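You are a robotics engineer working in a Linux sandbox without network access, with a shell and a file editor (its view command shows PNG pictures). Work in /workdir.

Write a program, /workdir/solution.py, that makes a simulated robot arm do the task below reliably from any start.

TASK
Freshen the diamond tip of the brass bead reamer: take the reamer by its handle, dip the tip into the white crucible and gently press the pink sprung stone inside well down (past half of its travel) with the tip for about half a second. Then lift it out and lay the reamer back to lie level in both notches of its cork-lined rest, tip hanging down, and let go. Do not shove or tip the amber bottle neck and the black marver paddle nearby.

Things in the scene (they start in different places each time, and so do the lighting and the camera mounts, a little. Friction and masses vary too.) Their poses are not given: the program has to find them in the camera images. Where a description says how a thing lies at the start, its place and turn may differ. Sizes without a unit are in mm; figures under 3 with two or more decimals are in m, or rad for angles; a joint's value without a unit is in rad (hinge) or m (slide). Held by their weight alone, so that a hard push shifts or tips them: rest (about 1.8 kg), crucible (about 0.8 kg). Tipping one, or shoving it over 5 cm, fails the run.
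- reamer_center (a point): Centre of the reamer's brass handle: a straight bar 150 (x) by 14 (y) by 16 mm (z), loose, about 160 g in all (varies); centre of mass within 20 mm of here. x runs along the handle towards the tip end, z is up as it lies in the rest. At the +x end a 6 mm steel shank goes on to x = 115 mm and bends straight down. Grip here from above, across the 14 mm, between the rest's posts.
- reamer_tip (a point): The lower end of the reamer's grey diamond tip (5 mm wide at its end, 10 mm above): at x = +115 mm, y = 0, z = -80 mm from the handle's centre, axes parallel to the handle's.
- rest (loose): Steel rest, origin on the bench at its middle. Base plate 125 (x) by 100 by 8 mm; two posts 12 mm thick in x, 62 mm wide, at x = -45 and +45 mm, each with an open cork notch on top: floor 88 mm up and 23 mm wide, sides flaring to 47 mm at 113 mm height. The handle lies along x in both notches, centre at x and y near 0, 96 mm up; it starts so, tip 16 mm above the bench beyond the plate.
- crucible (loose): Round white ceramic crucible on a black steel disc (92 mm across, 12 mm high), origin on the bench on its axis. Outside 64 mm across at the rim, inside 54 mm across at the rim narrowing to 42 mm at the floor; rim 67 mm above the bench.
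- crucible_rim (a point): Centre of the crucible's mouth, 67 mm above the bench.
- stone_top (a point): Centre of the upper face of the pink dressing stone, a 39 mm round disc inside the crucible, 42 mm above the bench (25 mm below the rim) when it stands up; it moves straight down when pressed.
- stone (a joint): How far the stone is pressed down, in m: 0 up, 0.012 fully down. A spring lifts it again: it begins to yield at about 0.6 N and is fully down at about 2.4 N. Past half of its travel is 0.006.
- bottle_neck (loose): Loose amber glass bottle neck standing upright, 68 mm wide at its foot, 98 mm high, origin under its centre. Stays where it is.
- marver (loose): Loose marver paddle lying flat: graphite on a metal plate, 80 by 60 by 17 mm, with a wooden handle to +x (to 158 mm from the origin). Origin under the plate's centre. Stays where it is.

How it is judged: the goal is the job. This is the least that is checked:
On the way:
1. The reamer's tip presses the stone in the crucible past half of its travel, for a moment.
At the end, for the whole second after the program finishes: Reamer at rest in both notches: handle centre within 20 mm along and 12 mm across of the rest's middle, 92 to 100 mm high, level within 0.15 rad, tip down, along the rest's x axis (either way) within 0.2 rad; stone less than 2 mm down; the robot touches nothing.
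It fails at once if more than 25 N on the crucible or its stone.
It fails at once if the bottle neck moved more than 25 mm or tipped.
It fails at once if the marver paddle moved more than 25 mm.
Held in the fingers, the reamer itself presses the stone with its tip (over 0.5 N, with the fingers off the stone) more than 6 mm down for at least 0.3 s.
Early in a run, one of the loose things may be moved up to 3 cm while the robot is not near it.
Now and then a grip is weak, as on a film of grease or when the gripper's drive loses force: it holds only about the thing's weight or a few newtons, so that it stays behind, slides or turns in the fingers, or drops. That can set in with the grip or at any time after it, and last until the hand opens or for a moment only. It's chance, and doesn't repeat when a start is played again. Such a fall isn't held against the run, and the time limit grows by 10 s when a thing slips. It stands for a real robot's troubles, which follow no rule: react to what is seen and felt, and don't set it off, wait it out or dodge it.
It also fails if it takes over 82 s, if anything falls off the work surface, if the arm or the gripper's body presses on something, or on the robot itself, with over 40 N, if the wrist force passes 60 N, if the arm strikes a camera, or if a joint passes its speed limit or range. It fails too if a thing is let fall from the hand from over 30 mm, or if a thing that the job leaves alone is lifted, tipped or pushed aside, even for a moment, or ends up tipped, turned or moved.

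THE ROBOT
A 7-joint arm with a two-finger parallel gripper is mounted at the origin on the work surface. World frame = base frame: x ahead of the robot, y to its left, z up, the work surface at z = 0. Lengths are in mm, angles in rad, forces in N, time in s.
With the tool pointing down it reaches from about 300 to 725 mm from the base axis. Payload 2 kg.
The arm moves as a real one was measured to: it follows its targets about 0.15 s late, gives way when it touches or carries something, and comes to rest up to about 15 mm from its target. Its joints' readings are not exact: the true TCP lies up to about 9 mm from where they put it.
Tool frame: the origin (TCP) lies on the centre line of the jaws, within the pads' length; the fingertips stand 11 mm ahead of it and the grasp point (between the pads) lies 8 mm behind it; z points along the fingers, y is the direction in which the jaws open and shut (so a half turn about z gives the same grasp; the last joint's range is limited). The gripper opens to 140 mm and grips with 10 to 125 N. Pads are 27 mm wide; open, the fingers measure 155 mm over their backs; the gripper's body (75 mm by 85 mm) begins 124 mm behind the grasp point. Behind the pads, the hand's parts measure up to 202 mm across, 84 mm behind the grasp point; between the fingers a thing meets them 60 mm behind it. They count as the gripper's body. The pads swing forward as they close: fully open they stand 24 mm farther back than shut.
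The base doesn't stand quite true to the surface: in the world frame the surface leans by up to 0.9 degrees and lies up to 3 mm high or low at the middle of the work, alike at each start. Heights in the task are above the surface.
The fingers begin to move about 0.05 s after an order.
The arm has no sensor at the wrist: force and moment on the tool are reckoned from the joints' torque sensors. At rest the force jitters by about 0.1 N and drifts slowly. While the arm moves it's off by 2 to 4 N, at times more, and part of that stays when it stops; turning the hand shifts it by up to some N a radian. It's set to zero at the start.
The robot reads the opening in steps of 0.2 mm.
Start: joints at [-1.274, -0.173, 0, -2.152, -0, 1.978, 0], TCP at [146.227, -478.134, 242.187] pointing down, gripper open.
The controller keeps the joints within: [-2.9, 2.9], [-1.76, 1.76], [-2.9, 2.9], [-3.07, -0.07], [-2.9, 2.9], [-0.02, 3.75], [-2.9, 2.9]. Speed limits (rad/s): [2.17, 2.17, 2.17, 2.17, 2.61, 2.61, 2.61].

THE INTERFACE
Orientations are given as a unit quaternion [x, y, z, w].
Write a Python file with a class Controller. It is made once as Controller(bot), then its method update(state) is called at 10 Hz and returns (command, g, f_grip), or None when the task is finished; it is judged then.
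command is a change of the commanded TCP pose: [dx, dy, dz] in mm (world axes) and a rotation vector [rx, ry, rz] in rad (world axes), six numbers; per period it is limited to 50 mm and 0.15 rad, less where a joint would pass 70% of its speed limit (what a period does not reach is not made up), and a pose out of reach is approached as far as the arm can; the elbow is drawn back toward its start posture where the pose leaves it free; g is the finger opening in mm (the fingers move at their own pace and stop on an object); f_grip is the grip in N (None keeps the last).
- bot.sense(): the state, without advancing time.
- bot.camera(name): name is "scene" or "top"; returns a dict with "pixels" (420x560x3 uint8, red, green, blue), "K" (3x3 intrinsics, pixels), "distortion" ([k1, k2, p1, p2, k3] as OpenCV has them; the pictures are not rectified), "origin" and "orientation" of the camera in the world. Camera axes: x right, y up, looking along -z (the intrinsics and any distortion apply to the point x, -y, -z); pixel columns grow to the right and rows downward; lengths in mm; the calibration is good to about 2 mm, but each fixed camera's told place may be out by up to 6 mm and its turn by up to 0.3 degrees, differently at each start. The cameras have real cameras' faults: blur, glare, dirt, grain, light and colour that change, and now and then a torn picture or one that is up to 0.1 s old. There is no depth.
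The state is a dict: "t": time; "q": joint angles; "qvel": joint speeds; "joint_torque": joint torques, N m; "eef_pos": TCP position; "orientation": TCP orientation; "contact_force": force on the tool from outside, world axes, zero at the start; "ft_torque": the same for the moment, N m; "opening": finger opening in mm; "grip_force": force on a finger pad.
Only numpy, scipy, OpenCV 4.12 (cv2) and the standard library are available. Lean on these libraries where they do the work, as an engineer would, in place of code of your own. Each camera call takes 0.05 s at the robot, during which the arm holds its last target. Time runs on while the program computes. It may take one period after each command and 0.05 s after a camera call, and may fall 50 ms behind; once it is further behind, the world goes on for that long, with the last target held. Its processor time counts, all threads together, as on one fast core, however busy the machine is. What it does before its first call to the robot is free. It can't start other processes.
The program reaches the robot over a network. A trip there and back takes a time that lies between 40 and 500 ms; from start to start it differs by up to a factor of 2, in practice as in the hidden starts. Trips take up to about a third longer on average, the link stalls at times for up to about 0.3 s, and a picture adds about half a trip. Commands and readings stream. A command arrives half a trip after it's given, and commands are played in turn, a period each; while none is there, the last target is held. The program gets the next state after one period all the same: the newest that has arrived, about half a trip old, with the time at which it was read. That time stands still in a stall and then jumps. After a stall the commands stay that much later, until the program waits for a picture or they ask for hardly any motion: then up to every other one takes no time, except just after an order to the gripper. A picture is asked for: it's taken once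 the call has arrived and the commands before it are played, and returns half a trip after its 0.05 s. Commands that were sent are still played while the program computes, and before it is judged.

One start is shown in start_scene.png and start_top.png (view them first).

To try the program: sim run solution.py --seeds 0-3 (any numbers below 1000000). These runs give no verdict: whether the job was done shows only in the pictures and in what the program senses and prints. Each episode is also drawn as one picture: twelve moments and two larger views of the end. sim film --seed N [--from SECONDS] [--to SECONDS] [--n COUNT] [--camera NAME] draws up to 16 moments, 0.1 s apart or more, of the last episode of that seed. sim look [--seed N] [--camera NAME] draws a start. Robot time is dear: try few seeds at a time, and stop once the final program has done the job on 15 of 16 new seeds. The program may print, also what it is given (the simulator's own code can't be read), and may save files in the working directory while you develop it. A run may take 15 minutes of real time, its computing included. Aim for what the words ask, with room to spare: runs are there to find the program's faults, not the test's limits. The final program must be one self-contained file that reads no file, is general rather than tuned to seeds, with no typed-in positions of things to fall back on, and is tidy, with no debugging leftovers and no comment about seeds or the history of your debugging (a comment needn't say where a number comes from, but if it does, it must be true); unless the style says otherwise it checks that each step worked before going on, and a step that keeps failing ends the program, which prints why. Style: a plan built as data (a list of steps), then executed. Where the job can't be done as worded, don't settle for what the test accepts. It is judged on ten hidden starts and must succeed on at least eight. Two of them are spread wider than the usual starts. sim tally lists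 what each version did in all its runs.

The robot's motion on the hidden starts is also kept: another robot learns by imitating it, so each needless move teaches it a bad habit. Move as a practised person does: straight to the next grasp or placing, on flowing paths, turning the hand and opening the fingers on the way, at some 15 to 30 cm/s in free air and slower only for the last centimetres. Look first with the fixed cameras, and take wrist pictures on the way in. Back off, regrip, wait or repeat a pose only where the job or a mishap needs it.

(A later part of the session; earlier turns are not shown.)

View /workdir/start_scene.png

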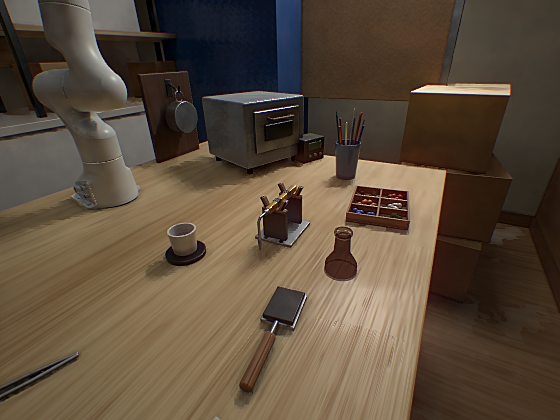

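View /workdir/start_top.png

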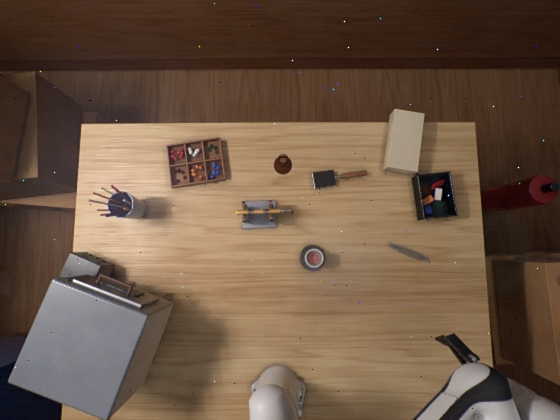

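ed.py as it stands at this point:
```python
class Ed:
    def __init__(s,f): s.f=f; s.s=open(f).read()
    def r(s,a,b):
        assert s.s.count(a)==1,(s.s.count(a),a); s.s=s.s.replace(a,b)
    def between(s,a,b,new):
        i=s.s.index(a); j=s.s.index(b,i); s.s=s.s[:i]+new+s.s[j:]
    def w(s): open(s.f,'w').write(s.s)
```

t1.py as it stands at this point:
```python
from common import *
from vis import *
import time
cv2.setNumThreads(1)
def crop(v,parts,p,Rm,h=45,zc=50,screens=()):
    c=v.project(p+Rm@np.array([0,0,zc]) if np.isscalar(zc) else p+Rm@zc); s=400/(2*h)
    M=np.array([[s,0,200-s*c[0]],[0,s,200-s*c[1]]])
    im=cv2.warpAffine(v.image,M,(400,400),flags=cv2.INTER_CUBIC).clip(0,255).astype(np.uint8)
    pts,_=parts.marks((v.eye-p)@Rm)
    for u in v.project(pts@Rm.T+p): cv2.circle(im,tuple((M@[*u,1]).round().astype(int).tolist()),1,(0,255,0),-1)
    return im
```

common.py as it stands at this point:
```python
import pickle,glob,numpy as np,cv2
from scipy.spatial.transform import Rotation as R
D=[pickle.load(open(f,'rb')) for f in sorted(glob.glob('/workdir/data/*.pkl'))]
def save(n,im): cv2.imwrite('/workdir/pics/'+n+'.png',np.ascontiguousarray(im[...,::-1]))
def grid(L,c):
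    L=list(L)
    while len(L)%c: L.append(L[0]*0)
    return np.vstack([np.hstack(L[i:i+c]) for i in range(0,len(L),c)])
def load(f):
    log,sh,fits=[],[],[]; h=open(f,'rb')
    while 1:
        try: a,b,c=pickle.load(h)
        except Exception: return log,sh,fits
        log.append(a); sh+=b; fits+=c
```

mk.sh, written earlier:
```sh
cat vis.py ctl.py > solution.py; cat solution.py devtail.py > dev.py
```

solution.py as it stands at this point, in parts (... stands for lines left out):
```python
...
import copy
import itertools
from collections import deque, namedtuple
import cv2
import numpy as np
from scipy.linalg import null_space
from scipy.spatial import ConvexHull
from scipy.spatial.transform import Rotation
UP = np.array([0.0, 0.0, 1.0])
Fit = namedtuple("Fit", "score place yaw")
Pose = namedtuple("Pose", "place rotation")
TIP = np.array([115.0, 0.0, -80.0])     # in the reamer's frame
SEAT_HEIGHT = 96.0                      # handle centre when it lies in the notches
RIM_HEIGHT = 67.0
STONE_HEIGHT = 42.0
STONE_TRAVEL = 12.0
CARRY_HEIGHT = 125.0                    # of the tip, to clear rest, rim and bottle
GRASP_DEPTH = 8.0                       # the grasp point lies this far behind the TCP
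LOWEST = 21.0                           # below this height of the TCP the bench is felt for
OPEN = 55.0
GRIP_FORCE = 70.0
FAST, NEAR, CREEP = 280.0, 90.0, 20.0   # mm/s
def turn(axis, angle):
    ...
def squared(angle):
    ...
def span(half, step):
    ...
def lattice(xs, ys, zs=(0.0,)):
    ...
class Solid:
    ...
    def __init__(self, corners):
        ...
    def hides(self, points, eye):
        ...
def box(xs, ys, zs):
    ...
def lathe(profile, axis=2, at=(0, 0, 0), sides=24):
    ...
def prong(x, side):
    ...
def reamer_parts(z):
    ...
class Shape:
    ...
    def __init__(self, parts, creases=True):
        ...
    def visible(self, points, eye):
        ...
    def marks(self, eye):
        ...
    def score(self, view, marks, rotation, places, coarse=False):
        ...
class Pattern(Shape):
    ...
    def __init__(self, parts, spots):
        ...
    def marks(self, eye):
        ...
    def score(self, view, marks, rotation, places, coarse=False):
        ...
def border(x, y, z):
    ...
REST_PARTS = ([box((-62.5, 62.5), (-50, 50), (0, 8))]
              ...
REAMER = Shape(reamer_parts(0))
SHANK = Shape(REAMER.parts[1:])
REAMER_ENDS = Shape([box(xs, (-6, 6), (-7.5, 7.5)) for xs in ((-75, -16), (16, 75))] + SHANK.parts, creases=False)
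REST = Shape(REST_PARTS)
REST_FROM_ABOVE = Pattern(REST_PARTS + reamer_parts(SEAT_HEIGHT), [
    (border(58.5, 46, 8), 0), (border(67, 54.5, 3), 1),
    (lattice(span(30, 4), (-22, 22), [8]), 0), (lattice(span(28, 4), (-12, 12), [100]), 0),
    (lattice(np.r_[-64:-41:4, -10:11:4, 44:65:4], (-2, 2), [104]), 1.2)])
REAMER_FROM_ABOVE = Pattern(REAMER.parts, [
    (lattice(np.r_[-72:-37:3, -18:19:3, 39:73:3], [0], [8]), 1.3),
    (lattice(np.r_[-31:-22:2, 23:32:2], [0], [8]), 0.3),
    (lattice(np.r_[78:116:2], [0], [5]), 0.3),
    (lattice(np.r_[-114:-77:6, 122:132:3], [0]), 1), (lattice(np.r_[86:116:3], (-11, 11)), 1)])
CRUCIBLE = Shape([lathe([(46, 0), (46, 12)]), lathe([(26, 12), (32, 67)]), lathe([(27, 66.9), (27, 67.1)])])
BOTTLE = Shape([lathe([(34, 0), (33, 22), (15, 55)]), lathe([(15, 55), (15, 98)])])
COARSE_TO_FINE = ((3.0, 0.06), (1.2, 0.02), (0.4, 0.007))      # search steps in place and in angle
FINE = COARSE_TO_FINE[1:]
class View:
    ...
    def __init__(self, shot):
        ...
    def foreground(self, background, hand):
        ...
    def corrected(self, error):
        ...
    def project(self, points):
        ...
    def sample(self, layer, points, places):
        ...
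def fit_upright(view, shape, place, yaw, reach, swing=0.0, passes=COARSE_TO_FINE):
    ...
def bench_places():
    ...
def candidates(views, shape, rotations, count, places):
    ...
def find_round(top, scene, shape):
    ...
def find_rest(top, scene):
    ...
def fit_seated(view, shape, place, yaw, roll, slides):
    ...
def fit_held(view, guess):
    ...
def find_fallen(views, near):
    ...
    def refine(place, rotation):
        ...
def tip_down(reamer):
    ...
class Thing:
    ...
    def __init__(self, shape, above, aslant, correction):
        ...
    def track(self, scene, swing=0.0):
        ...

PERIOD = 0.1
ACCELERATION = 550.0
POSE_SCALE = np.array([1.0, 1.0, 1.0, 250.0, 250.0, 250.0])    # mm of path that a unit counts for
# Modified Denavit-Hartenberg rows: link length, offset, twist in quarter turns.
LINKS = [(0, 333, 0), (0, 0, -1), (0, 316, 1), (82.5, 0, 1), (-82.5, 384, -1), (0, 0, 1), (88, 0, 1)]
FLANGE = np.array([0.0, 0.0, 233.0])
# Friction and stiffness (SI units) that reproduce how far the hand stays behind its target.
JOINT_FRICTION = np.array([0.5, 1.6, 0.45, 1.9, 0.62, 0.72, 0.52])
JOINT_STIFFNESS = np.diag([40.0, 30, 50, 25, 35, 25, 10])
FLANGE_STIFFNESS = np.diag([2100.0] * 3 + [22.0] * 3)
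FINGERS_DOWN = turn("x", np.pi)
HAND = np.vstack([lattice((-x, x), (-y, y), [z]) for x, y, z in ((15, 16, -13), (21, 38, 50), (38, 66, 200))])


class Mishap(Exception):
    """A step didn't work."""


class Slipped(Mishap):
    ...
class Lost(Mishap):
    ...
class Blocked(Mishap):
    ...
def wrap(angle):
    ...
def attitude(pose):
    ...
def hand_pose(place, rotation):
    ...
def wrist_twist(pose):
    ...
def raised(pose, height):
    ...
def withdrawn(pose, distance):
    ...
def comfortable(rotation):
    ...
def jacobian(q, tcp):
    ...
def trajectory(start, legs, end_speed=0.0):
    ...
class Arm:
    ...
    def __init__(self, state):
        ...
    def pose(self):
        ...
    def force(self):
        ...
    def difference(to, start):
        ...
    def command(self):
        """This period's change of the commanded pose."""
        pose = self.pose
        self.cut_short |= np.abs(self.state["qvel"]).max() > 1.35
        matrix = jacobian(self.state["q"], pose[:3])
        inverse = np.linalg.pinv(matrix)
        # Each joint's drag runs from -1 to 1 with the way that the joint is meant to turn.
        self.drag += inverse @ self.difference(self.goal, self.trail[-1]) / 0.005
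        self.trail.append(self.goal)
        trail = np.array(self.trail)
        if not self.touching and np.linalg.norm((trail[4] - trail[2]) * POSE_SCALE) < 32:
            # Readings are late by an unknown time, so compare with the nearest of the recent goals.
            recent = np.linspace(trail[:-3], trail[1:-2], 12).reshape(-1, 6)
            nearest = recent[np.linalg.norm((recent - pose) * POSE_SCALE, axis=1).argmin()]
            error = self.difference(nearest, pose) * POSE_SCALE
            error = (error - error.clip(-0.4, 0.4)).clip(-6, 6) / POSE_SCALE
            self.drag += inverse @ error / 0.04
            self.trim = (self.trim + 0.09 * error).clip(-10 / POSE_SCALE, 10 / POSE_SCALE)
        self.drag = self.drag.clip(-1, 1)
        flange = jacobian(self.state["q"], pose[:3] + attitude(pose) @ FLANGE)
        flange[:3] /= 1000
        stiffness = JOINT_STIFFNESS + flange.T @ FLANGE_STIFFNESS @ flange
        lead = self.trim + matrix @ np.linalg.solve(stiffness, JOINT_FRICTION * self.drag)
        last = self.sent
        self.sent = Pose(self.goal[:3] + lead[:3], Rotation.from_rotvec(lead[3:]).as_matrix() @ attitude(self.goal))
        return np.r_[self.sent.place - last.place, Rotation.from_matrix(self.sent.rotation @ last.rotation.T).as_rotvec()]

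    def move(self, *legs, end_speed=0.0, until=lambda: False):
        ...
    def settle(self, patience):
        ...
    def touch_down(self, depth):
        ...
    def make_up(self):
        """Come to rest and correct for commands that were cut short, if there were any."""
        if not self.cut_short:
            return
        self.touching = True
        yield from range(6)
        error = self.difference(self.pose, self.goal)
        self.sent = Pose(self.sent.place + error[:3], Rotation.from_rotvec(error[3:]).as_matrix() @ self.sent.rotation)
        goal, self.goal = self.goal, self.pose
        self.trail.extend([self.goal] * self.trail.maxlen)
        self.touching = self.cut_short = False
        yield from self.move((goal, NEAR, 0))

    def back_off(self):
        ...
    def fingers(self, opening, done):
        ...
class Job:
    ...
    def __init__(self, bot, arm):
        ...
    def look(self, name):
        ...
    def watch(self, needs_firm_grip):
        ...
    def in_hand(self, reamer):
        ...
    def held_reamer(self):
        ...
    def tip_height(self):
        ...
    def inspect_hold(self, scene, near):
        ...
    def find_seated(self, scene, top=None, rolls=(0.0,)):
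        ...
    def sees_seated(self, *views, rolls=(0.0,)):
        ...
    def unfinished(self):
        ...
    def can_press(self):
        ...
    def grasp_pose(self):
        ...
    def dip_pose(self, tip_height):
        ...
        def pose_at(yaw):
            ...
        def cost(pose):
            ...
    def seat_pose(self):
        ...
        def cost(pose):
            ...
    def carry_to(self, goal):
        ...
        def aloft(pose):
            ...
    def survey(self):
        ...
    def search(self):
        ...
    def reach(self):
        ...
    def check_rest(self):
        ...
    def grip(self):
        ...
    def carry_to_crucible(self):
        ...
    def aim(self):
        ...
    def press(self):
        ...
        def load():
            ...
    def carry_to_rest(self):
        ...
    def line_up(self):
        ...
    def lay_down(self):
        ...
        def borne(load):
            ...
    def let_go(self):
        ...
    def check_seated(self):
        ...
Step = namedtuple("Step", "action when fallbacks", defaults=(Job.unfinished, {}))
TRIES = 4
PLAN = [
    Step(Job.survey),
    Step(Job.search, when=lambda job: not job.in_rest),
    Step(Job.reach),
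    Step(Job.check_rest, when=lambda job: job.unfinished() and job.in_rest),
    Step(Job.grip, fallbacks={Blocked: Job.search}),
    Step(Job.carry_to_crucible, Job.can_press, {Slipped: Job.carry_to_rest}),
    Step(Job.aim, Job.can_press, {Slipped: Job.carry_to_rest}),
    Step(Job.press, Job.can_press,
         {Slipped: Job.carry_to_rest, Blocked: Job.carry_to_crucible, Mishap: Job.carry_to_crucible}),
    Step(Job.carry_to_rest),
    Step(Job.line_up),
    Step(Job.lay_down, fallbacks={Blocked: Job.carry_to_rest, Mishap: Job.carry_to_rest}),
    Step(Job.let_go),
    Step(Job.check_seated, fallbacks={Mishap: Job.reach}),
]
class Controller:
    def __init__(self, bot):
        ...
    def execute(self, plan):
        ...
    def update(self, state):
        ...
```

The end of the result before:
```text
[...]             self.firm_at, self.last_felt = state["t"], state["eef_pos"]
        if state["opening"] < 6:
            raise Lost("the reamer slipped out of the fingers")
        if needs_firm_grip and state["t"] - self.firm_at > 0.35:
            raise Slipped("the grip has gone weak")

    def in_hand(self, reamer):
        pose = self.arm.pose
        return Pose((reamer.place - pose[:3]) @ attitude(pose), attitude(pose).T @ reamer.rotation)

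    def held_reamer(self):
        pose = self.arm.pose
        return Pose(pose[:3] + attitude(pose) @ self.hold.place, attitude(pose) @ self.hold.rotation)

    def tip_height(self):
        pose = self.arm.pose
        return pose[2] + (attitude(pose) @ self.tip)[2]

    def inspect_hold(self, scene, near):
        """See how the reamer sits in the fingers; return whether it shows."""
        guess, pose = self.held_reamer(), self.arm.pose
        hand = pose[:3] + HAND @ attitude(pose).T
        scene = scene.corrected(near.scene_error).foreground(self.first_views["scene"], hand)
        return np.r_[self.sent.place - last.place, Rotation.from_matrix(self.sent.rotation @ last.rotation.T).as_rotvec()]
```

```bash
cd /workdir; python3 - <<'E'
from ed import Ed
e=Ed('ctl.py')
e.r("        return np.r_[self.sent.place - last.place, Rotation.from_matrix(self.sent.rotation @ last.rotation.T).as_rotvec()]","        change = Rotation.from_matrix(self.sent.rotation @ last.rotation.T)\n        return np.r_[self.sent.place - last.place, change.as_rotvec()]")
e.r("that reproduce how far","that roughly give how far")
e.r("HAND = np.vstack","# Corners of a hull around the shut hand.\nHAND = np.vstack")
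e.r("        yield from range(6)\n","        for _ in range(6):\n            yield\n")
e.w()
from t1 import *
from solution import *
log,sh,_=load(glob.glob('logs/*496001*')[0]); w=log[-1]['world']
save('s',grid([crop(View(x[2]),SHANK,w['rest']+96*UP,turn('z',-1.845),55,0) for x in sh[-2:]],2))
class B:
    def sense(s): return sh[0][3]
    def camera(s,n): return sh[n=='scene'][2]
j=Controller(B()).job; j.survey(); print(j.first_scores)
for r in span(np.pi,np.pi/7): print('%.2f %.2f %.2f'%(r,j.find_seated(View(sh[-2][2]),View(sh[-1][2]),rolls=[r])[0],j.find_seated(View(sh[-2][2]),rolls=[r])[0]))
E
sh mk.sh
```

View /workdir/pics/s.png

```text
{2: np.float32(0.46590346), 1: np.float32(0.34011012)}
-3.14 0.05 0.02
-2.69 0.22 0.01
-2.24 0.20 0.02
-1.80 0.22 0.11
-1.35 0.30 0.15
-0.90 0.25 0.07
-0.45 0.29 0.15
0.00 0.46 0.33
0.45 0.31 0.14
0.90 0.24 0.07
1.35 0.24 0.07
1.80 0.14 0.11
2.24 0.25 0.12
2.69 0.23 0.05
3.14 0.05 0.02
```

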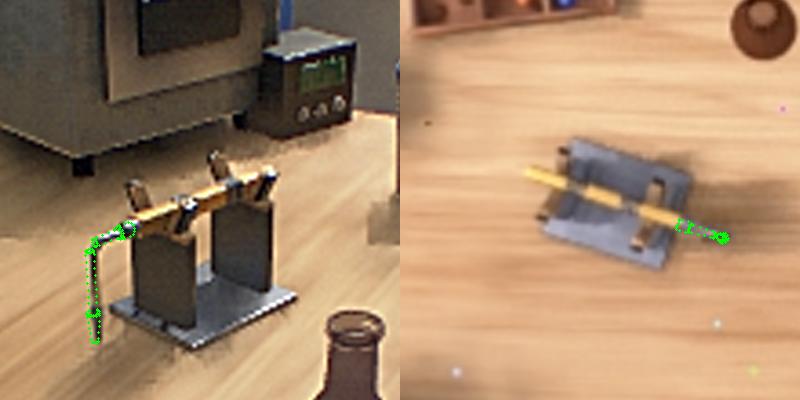

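```bash
cd /workdir; sim run solution.py --seeds 500-515 | grep -v printed | sed 's/peaks (.*limit)://'
```

```text
seed 500: ran (17.82 s, 0.49 s of it while the program computed)
   {'wrist_N': 4.35, 'joint_speed': 0.39}
    11.2 s: the stone is down about 12 mm, under 4.2 N.
    Done: the stone was pressed and the reamer lies in its rest.
seed 501: ran (17.35 s, 0.55 s of it while the program computed)
   {'wrist_N': 8.3, 'joint_speed': 0.32}
    10.5 s: the stone is down about 10 mm, under 4.4 N.
    Done: the stone was pressed and the reamer lies in its rest.
seed 502: ran (19.18 s, 0.49 s of it while the program computed)
   {'wrist_N': 4.13, 'joint_speed': 0.35}
    12.1 s: the stone is down about 15 mm, under 4.4 N.
    Done: the stone was pressed and the reamer lies in its rest.
seed 503: ran (19.47 s, 0.53 s of it while the program computed)
   {'wrist_N': 7.8, 'joint_speed': 0.36}
    11.8 s: the stone is down about 9 mm, under 4.7 N.
    Done: the stone was pressed and the reamer lies in its rest.
seed 504: ran (16.92 s, 0.47 s of it while the program computed)
   {'wrist_N': 5.34, 'joint_speed': 0.27}
    10.4 s: the stone is down about 13 mm, under 4.0 N.
    Done: the stone was pressed and the reamer lies in its rest.
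seed 505: ran (17.5 s, 0.44 s of it while the program computed)
   {'wrist_N': 4.03, 'joint_speed': 0.38}
    11.1 s: the stone is down about 11 mm, under 3.7 N.
    Done: the stone was pressed and the reamer lies in its rest.
seed 506: ran (17.24 s, 0.57 s of it while the program computed)
   {'wrist_N': 6.78, 'joint_speed': 0.36}
    10.8 s: the stone is down about 8 mm, under 5.4 N.
    Done: the stone was pressed and the reamer lies in its rest.
seed 507: ran (17.32 s, 0.53 s of it while the program computed)
   {'wrist_N': 5.79, 'joint_speed': 0.32}
    10.6 s: the stone is down about 11 mm, under 3.8 N.
    Done: the stone was pressed and the reamer lies in its rest.
seed 508: ran (18.35 s, 0.53 s of it while the program computed)
   {'wrist_N': 5.82, 'joint_speed': 0.39}
    11.1 s: the stone is down about 9 mm, under 5.7 N.
    Done: the stone was pressed and the reamer lies in its rest.
seed 509: ran (17.28 s, 0.46 s of it while the program computed)
   {'wrist_N': 7.28, 'joint_speed': 0.32}
    10.5 s: the stone is down about 10 mm, under 3.0 N.
    Done: the stone was pressed and the reamer lies in its rest.
seed 510: ran (18.34 s, 0.57 s of it while the program computed)
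   {'wrist_N': 7.85, 'joint_speed': 0.37}
    11.4 s: the stone is down about 13 mm, under 5.1 N.
    Done: the stone was pressed and the reamer lies in its rest.
seed 511: ran (17.85 s, 0.53 s of it while the program computed)
   {'wrist_N': 5.13, 'joint_speed': 0.3}
    11.1 s: the stone is down about 11 mm, under 4.0 N.
    Done: the stone was pressed and the reamer lies in its rest.
seed 512: ran (20.57 s, 0.39 s of it while the program computed)
   {'wrist_N': 8.1, 'joint_speed': 0.4}
    10.1 s, press: the tip was stopped above the stone
    13.9 s: the stone is down about 16 mm, under 4.4 N.
    Done: the stone was pressed and the reamer lies in its rest.
seed 513: ran (18.86 s, 0.42 s of it while the program computed)
   {'wrist_N': 6.22, 'joint_speed': 0.38}
    11.8 s: the stone is down about 11 mm, under 5.1 N.
    Done: the stone was pressed and the reamer lies in its rest.
seed 514: ran (19.03 s, 0.54 s of it while the program computed)
   {'wrist_N': 8.91, 'joint_speed': 0.33}
    11.5 s: the stone is down about 12 mm, under 4.1 N.
    Done: the stone was pressed and the reamer lies in its rest.
seed 515: ran (17.42 s, 0.53 s of it while the program computed)
   {'wrist_N': 7.48, 'joint_speed': 0.3}
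    11.2 s: the stone is down about 15 mm, under 5.1 N.
    Done: the stone was pressed and the reamer lies in its rest.
seed 500 drawn, picture: /workdir/pics/film_108_500.png
seed 501 drawn, picture: /workdir/pics/film_108_501.png
seed 502 drawn, picture: /workdir/pics/film_108_502.png
seed 503 drawn, picture: /workdir/pics/film_108_503.png
seed 504 drawn, picture: /workdir/pics/film_108_504.png
seed 505 drawn, picture: /workdir/pics/film_108_505.png
seed 506 drawn, picture: /workdir/pics/film_108_506.png
seed 507 drawn, picture: /workdir/pics/film_108_507.png
seed 508 drawn, picture: /workdir/pics/film_108_508.png
seed 509 drawn, picture: /workdir/pics/film_108_509.png
seed 510 drawn, picture: /workdir/pics/film_108_510.png
seed 511 drawn, picture: /workdir/pics/film_108_511.png
seed 512 drawn, picture: /workdir/pics/film_108_512.png
seed 513 drawn, picture: /workdir/pics/film_108_513.png
seed 514 drawn, picture: /workdir/pics/film_108_514.png
seed 515 drawn, picture: /workdir/pics/film_108_515.png
16 run
```

```bash
cd /workdir; python3 - <<'E'
from common import *
save('s',grid([cv2.resize(cv2.imread('pics/film_108_%d.png'%n)[790:1020,730:1000,::-1],None,fx=1.6,fy=1.6,interpolation=cv2.INTER_CUBIC) for n in range(500,516)],4))
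E
p=$(sim film --seed 512 --from 8.6 --to 14.6 --n 16 | awk '{print $NF}'); cp $p pics/t.png; sim tally | tail -22; grep -n -i -E "seed|debug|open\(|pickle" solution.py; sed -n '/^# A step is/,$p' solution.py
```

View /workdir/pics/s.png

View /workdir/pics/t.png

```text
versions 1-7: 33 runs
version 8, devinj.py: 1 runs, on seeds 10; peak wrist force 4 N, highest fall 75 mm, largest shift of a thing to be left alone 0 mm
version 9, dev.py: 8 runs, on seeds 20-27; peak wrist force 9 N, highest fall 0 mm, largest shift of a thing to be left alone 0 mm
version 10, devinj.py: 1 runs, on seeds 8; peak wrist force 8 N, highest fall 99 mm, largest shift of a thing to be left alone 0 mm
version 11, devinj.py: 1 runs, on seeds 8; peak wrist force 9 N, highest fall 95 mm, largest shift of a thing to be left alone 0 mm
version 12, devinj.py: 1 runs, on seeds 9; peak wrist force 6 N, highest fall 49 mm, largest shift of a thing to be left alone 0 mm
version 13, devinj.py: 1 runs, on seeds 10; peak wrist force 7 N, highest fall 75 mm, largest shift of a thing to be left alone 0 mm
version 14, devinj.py: 2 runs, on seeds 30-31; peak wrist force 11 N, highest fall 102 mm, largest shift of a thing to be left alone 0 mm
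version 15, devinj.py: 1 runs, on seeds 10; peak wrist force 7 N, highest fall 73 mm, largest shift of a thing to be left alone 0 mm
version 16, devinj.py: 2 runs, on seeds 30-31; peak wrist force 10 N, highest fall 99 mm, largest shift of a thing to be left alone 0 mm
version 17, devinj.py: 1 runs, on seeds 8; peak wrist force 10 N, highest fall 100 mm, largest shift of a thing to be left alone 0 mm
version 18, grab.py: 40 runs, on seeds 100-139; peak wrist force 0 N, highest fall 0 mm, largest shift of a thing to be left alone 0 mm
version 19, solution.py as it stands: 16 runs, on seeds 500-515; peak wrist force 9 N, highest fall 0 mm, largest shift of a thing to be left alone 0 mm
# A step is left out unless `when` holds. If it fails, the plan goes on at the step that `fallbacks`
# names for that kind of mishap, or else tries it again. A lost reamer always leads to the search.
Step = namedtuple("Step", "action when fallbacks", defaults=(Job.unfinished, {}))
TRIES = 4
PLAN = [
    Step(Job.survey),
    Step(Job.search, when=lambda job: not job.in_rest),
    Step(Job.reach),
    Step(Job.check_rest, when=lambda job: job.unfinished() and job.in_rest),
    Step(Job.grip, fallbacks={Blocked: Job.search}),
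    Step(Job.carry_to_crucible, Job.can_press, {Slipped: Job.carry_to_rest}),
    Step(Job.aim, Job.can_press, {Slipped: Job.carry_to_rest}),
    Step(Job.press, Job.can_press,
         {Slipped: Job.carry_to_rest, Blocked: Job.carry_to_crucible, Mishap: Job.carry_to_crucible}),
    Step(Job.carry_to_rest),
    Step(Job.line_up),
    Step(Job.lay_down, fallbacks={Blocked: Job.carry_to_rest, Mishap: Job.carry_to_rest}),
    Step(Job.let_go),
    Step(Job.check_seated, fallbacks={Mishap: Job.reach}),
]


class Controller:
    def __init__(self, bot):
        self.arm = Arm(bot.sense())
        self.job = Job(bot, self.arm)
        self.periods = self.execute(PLAN)

    def execute(self, plan):
        actions = [step.action for step in plan]
        failures = dict.fromkeys(actions, 0)
        index = 0
        while index < len(plan):
            step = plan[index]
            try:
                for _ in step.action(self.job) or ():
                    yield
                    self.job.watch(needs_firm_grip=Slipped in step.fallbacks)
            except Mishap as mishap:
                print(f"{self.arm.state['t']:.1f} s, {step.action.__name__}: {mishap}")
                if isinstance(mishap, Blocked):
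                    yield from self.arm.back_off()
                failures[step.action] += 1
                if failures[step.action] == TRIES:
                    print(f"Giving up: {step.action.__name__} failed {TRIES} times.")
                    return
                index = actions.index({Lost: Job.search, **step.fallbacks}.get(type(mishap), step.action))
            else:
                index += 1
                while index < len(plan) and not plan[index].when(self.job):
                    index += 1
        print("Done: the stone was pressed and the reamer lies in its rest.")

    def update(self, state):
        self.arm.state = state
        try:
            next(self.periods)
        except StopIteration:
            return None
        return self.arm.command(), self.arm.opening, GRIP_FORCE
```

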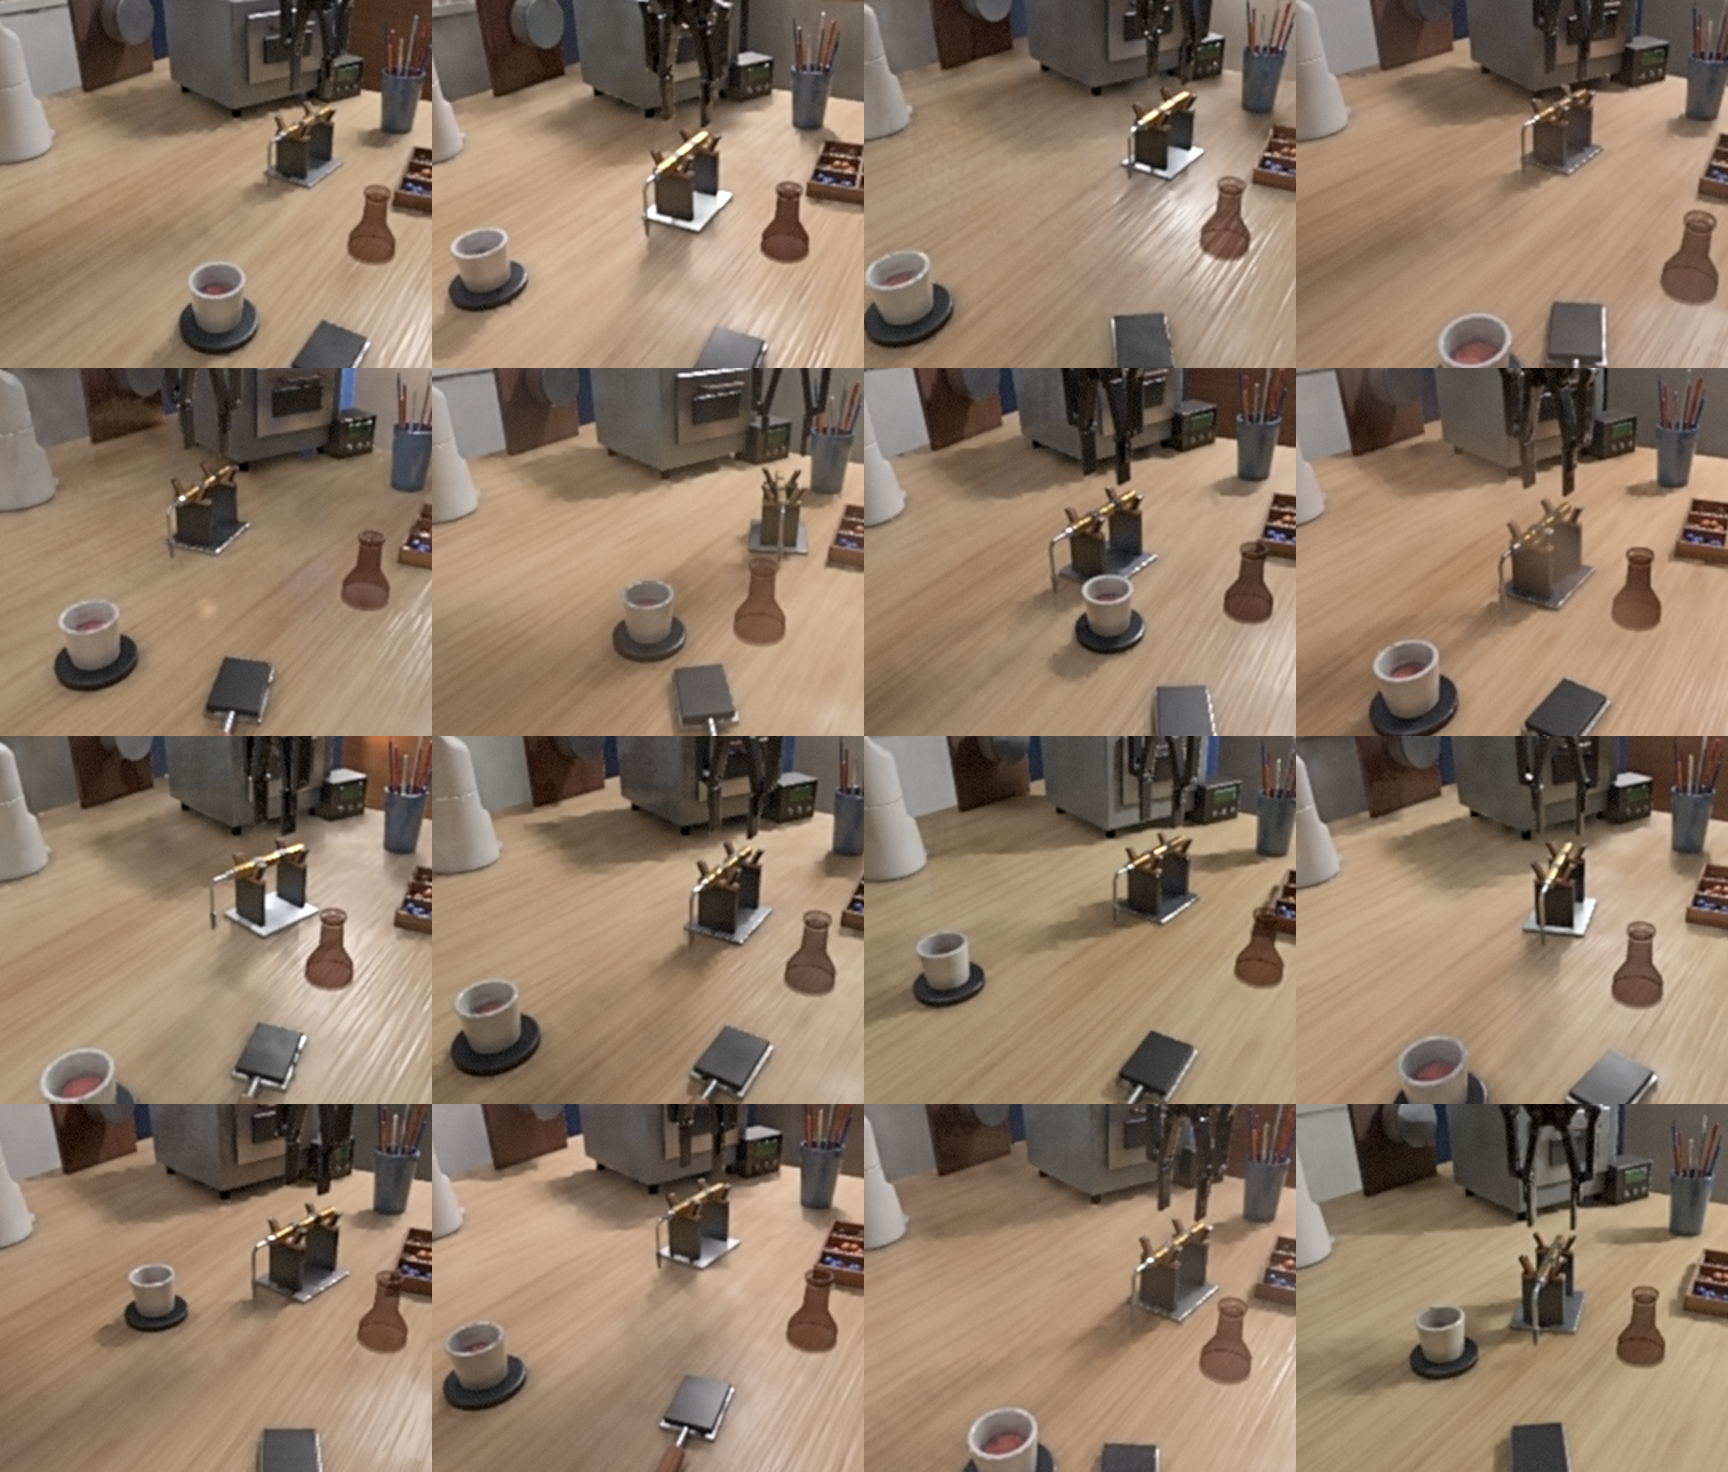

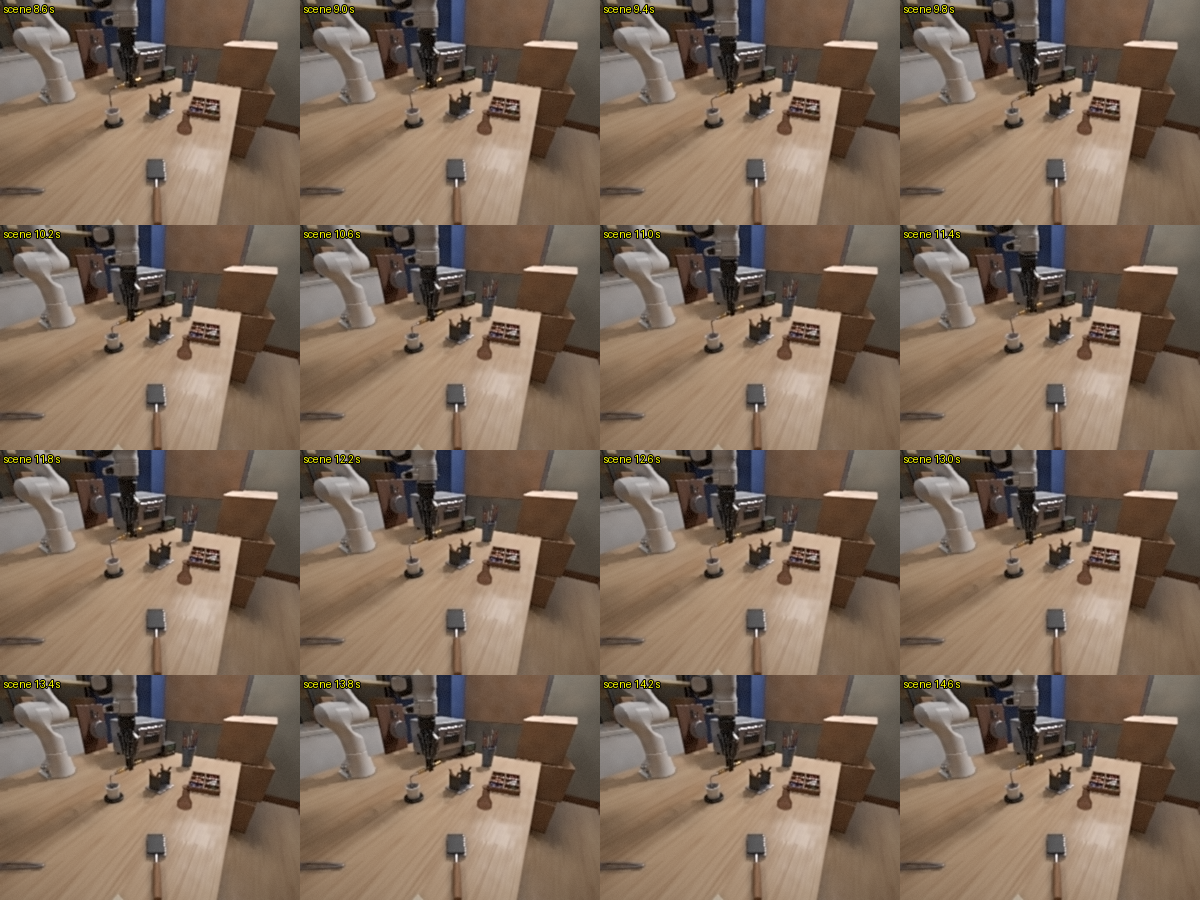

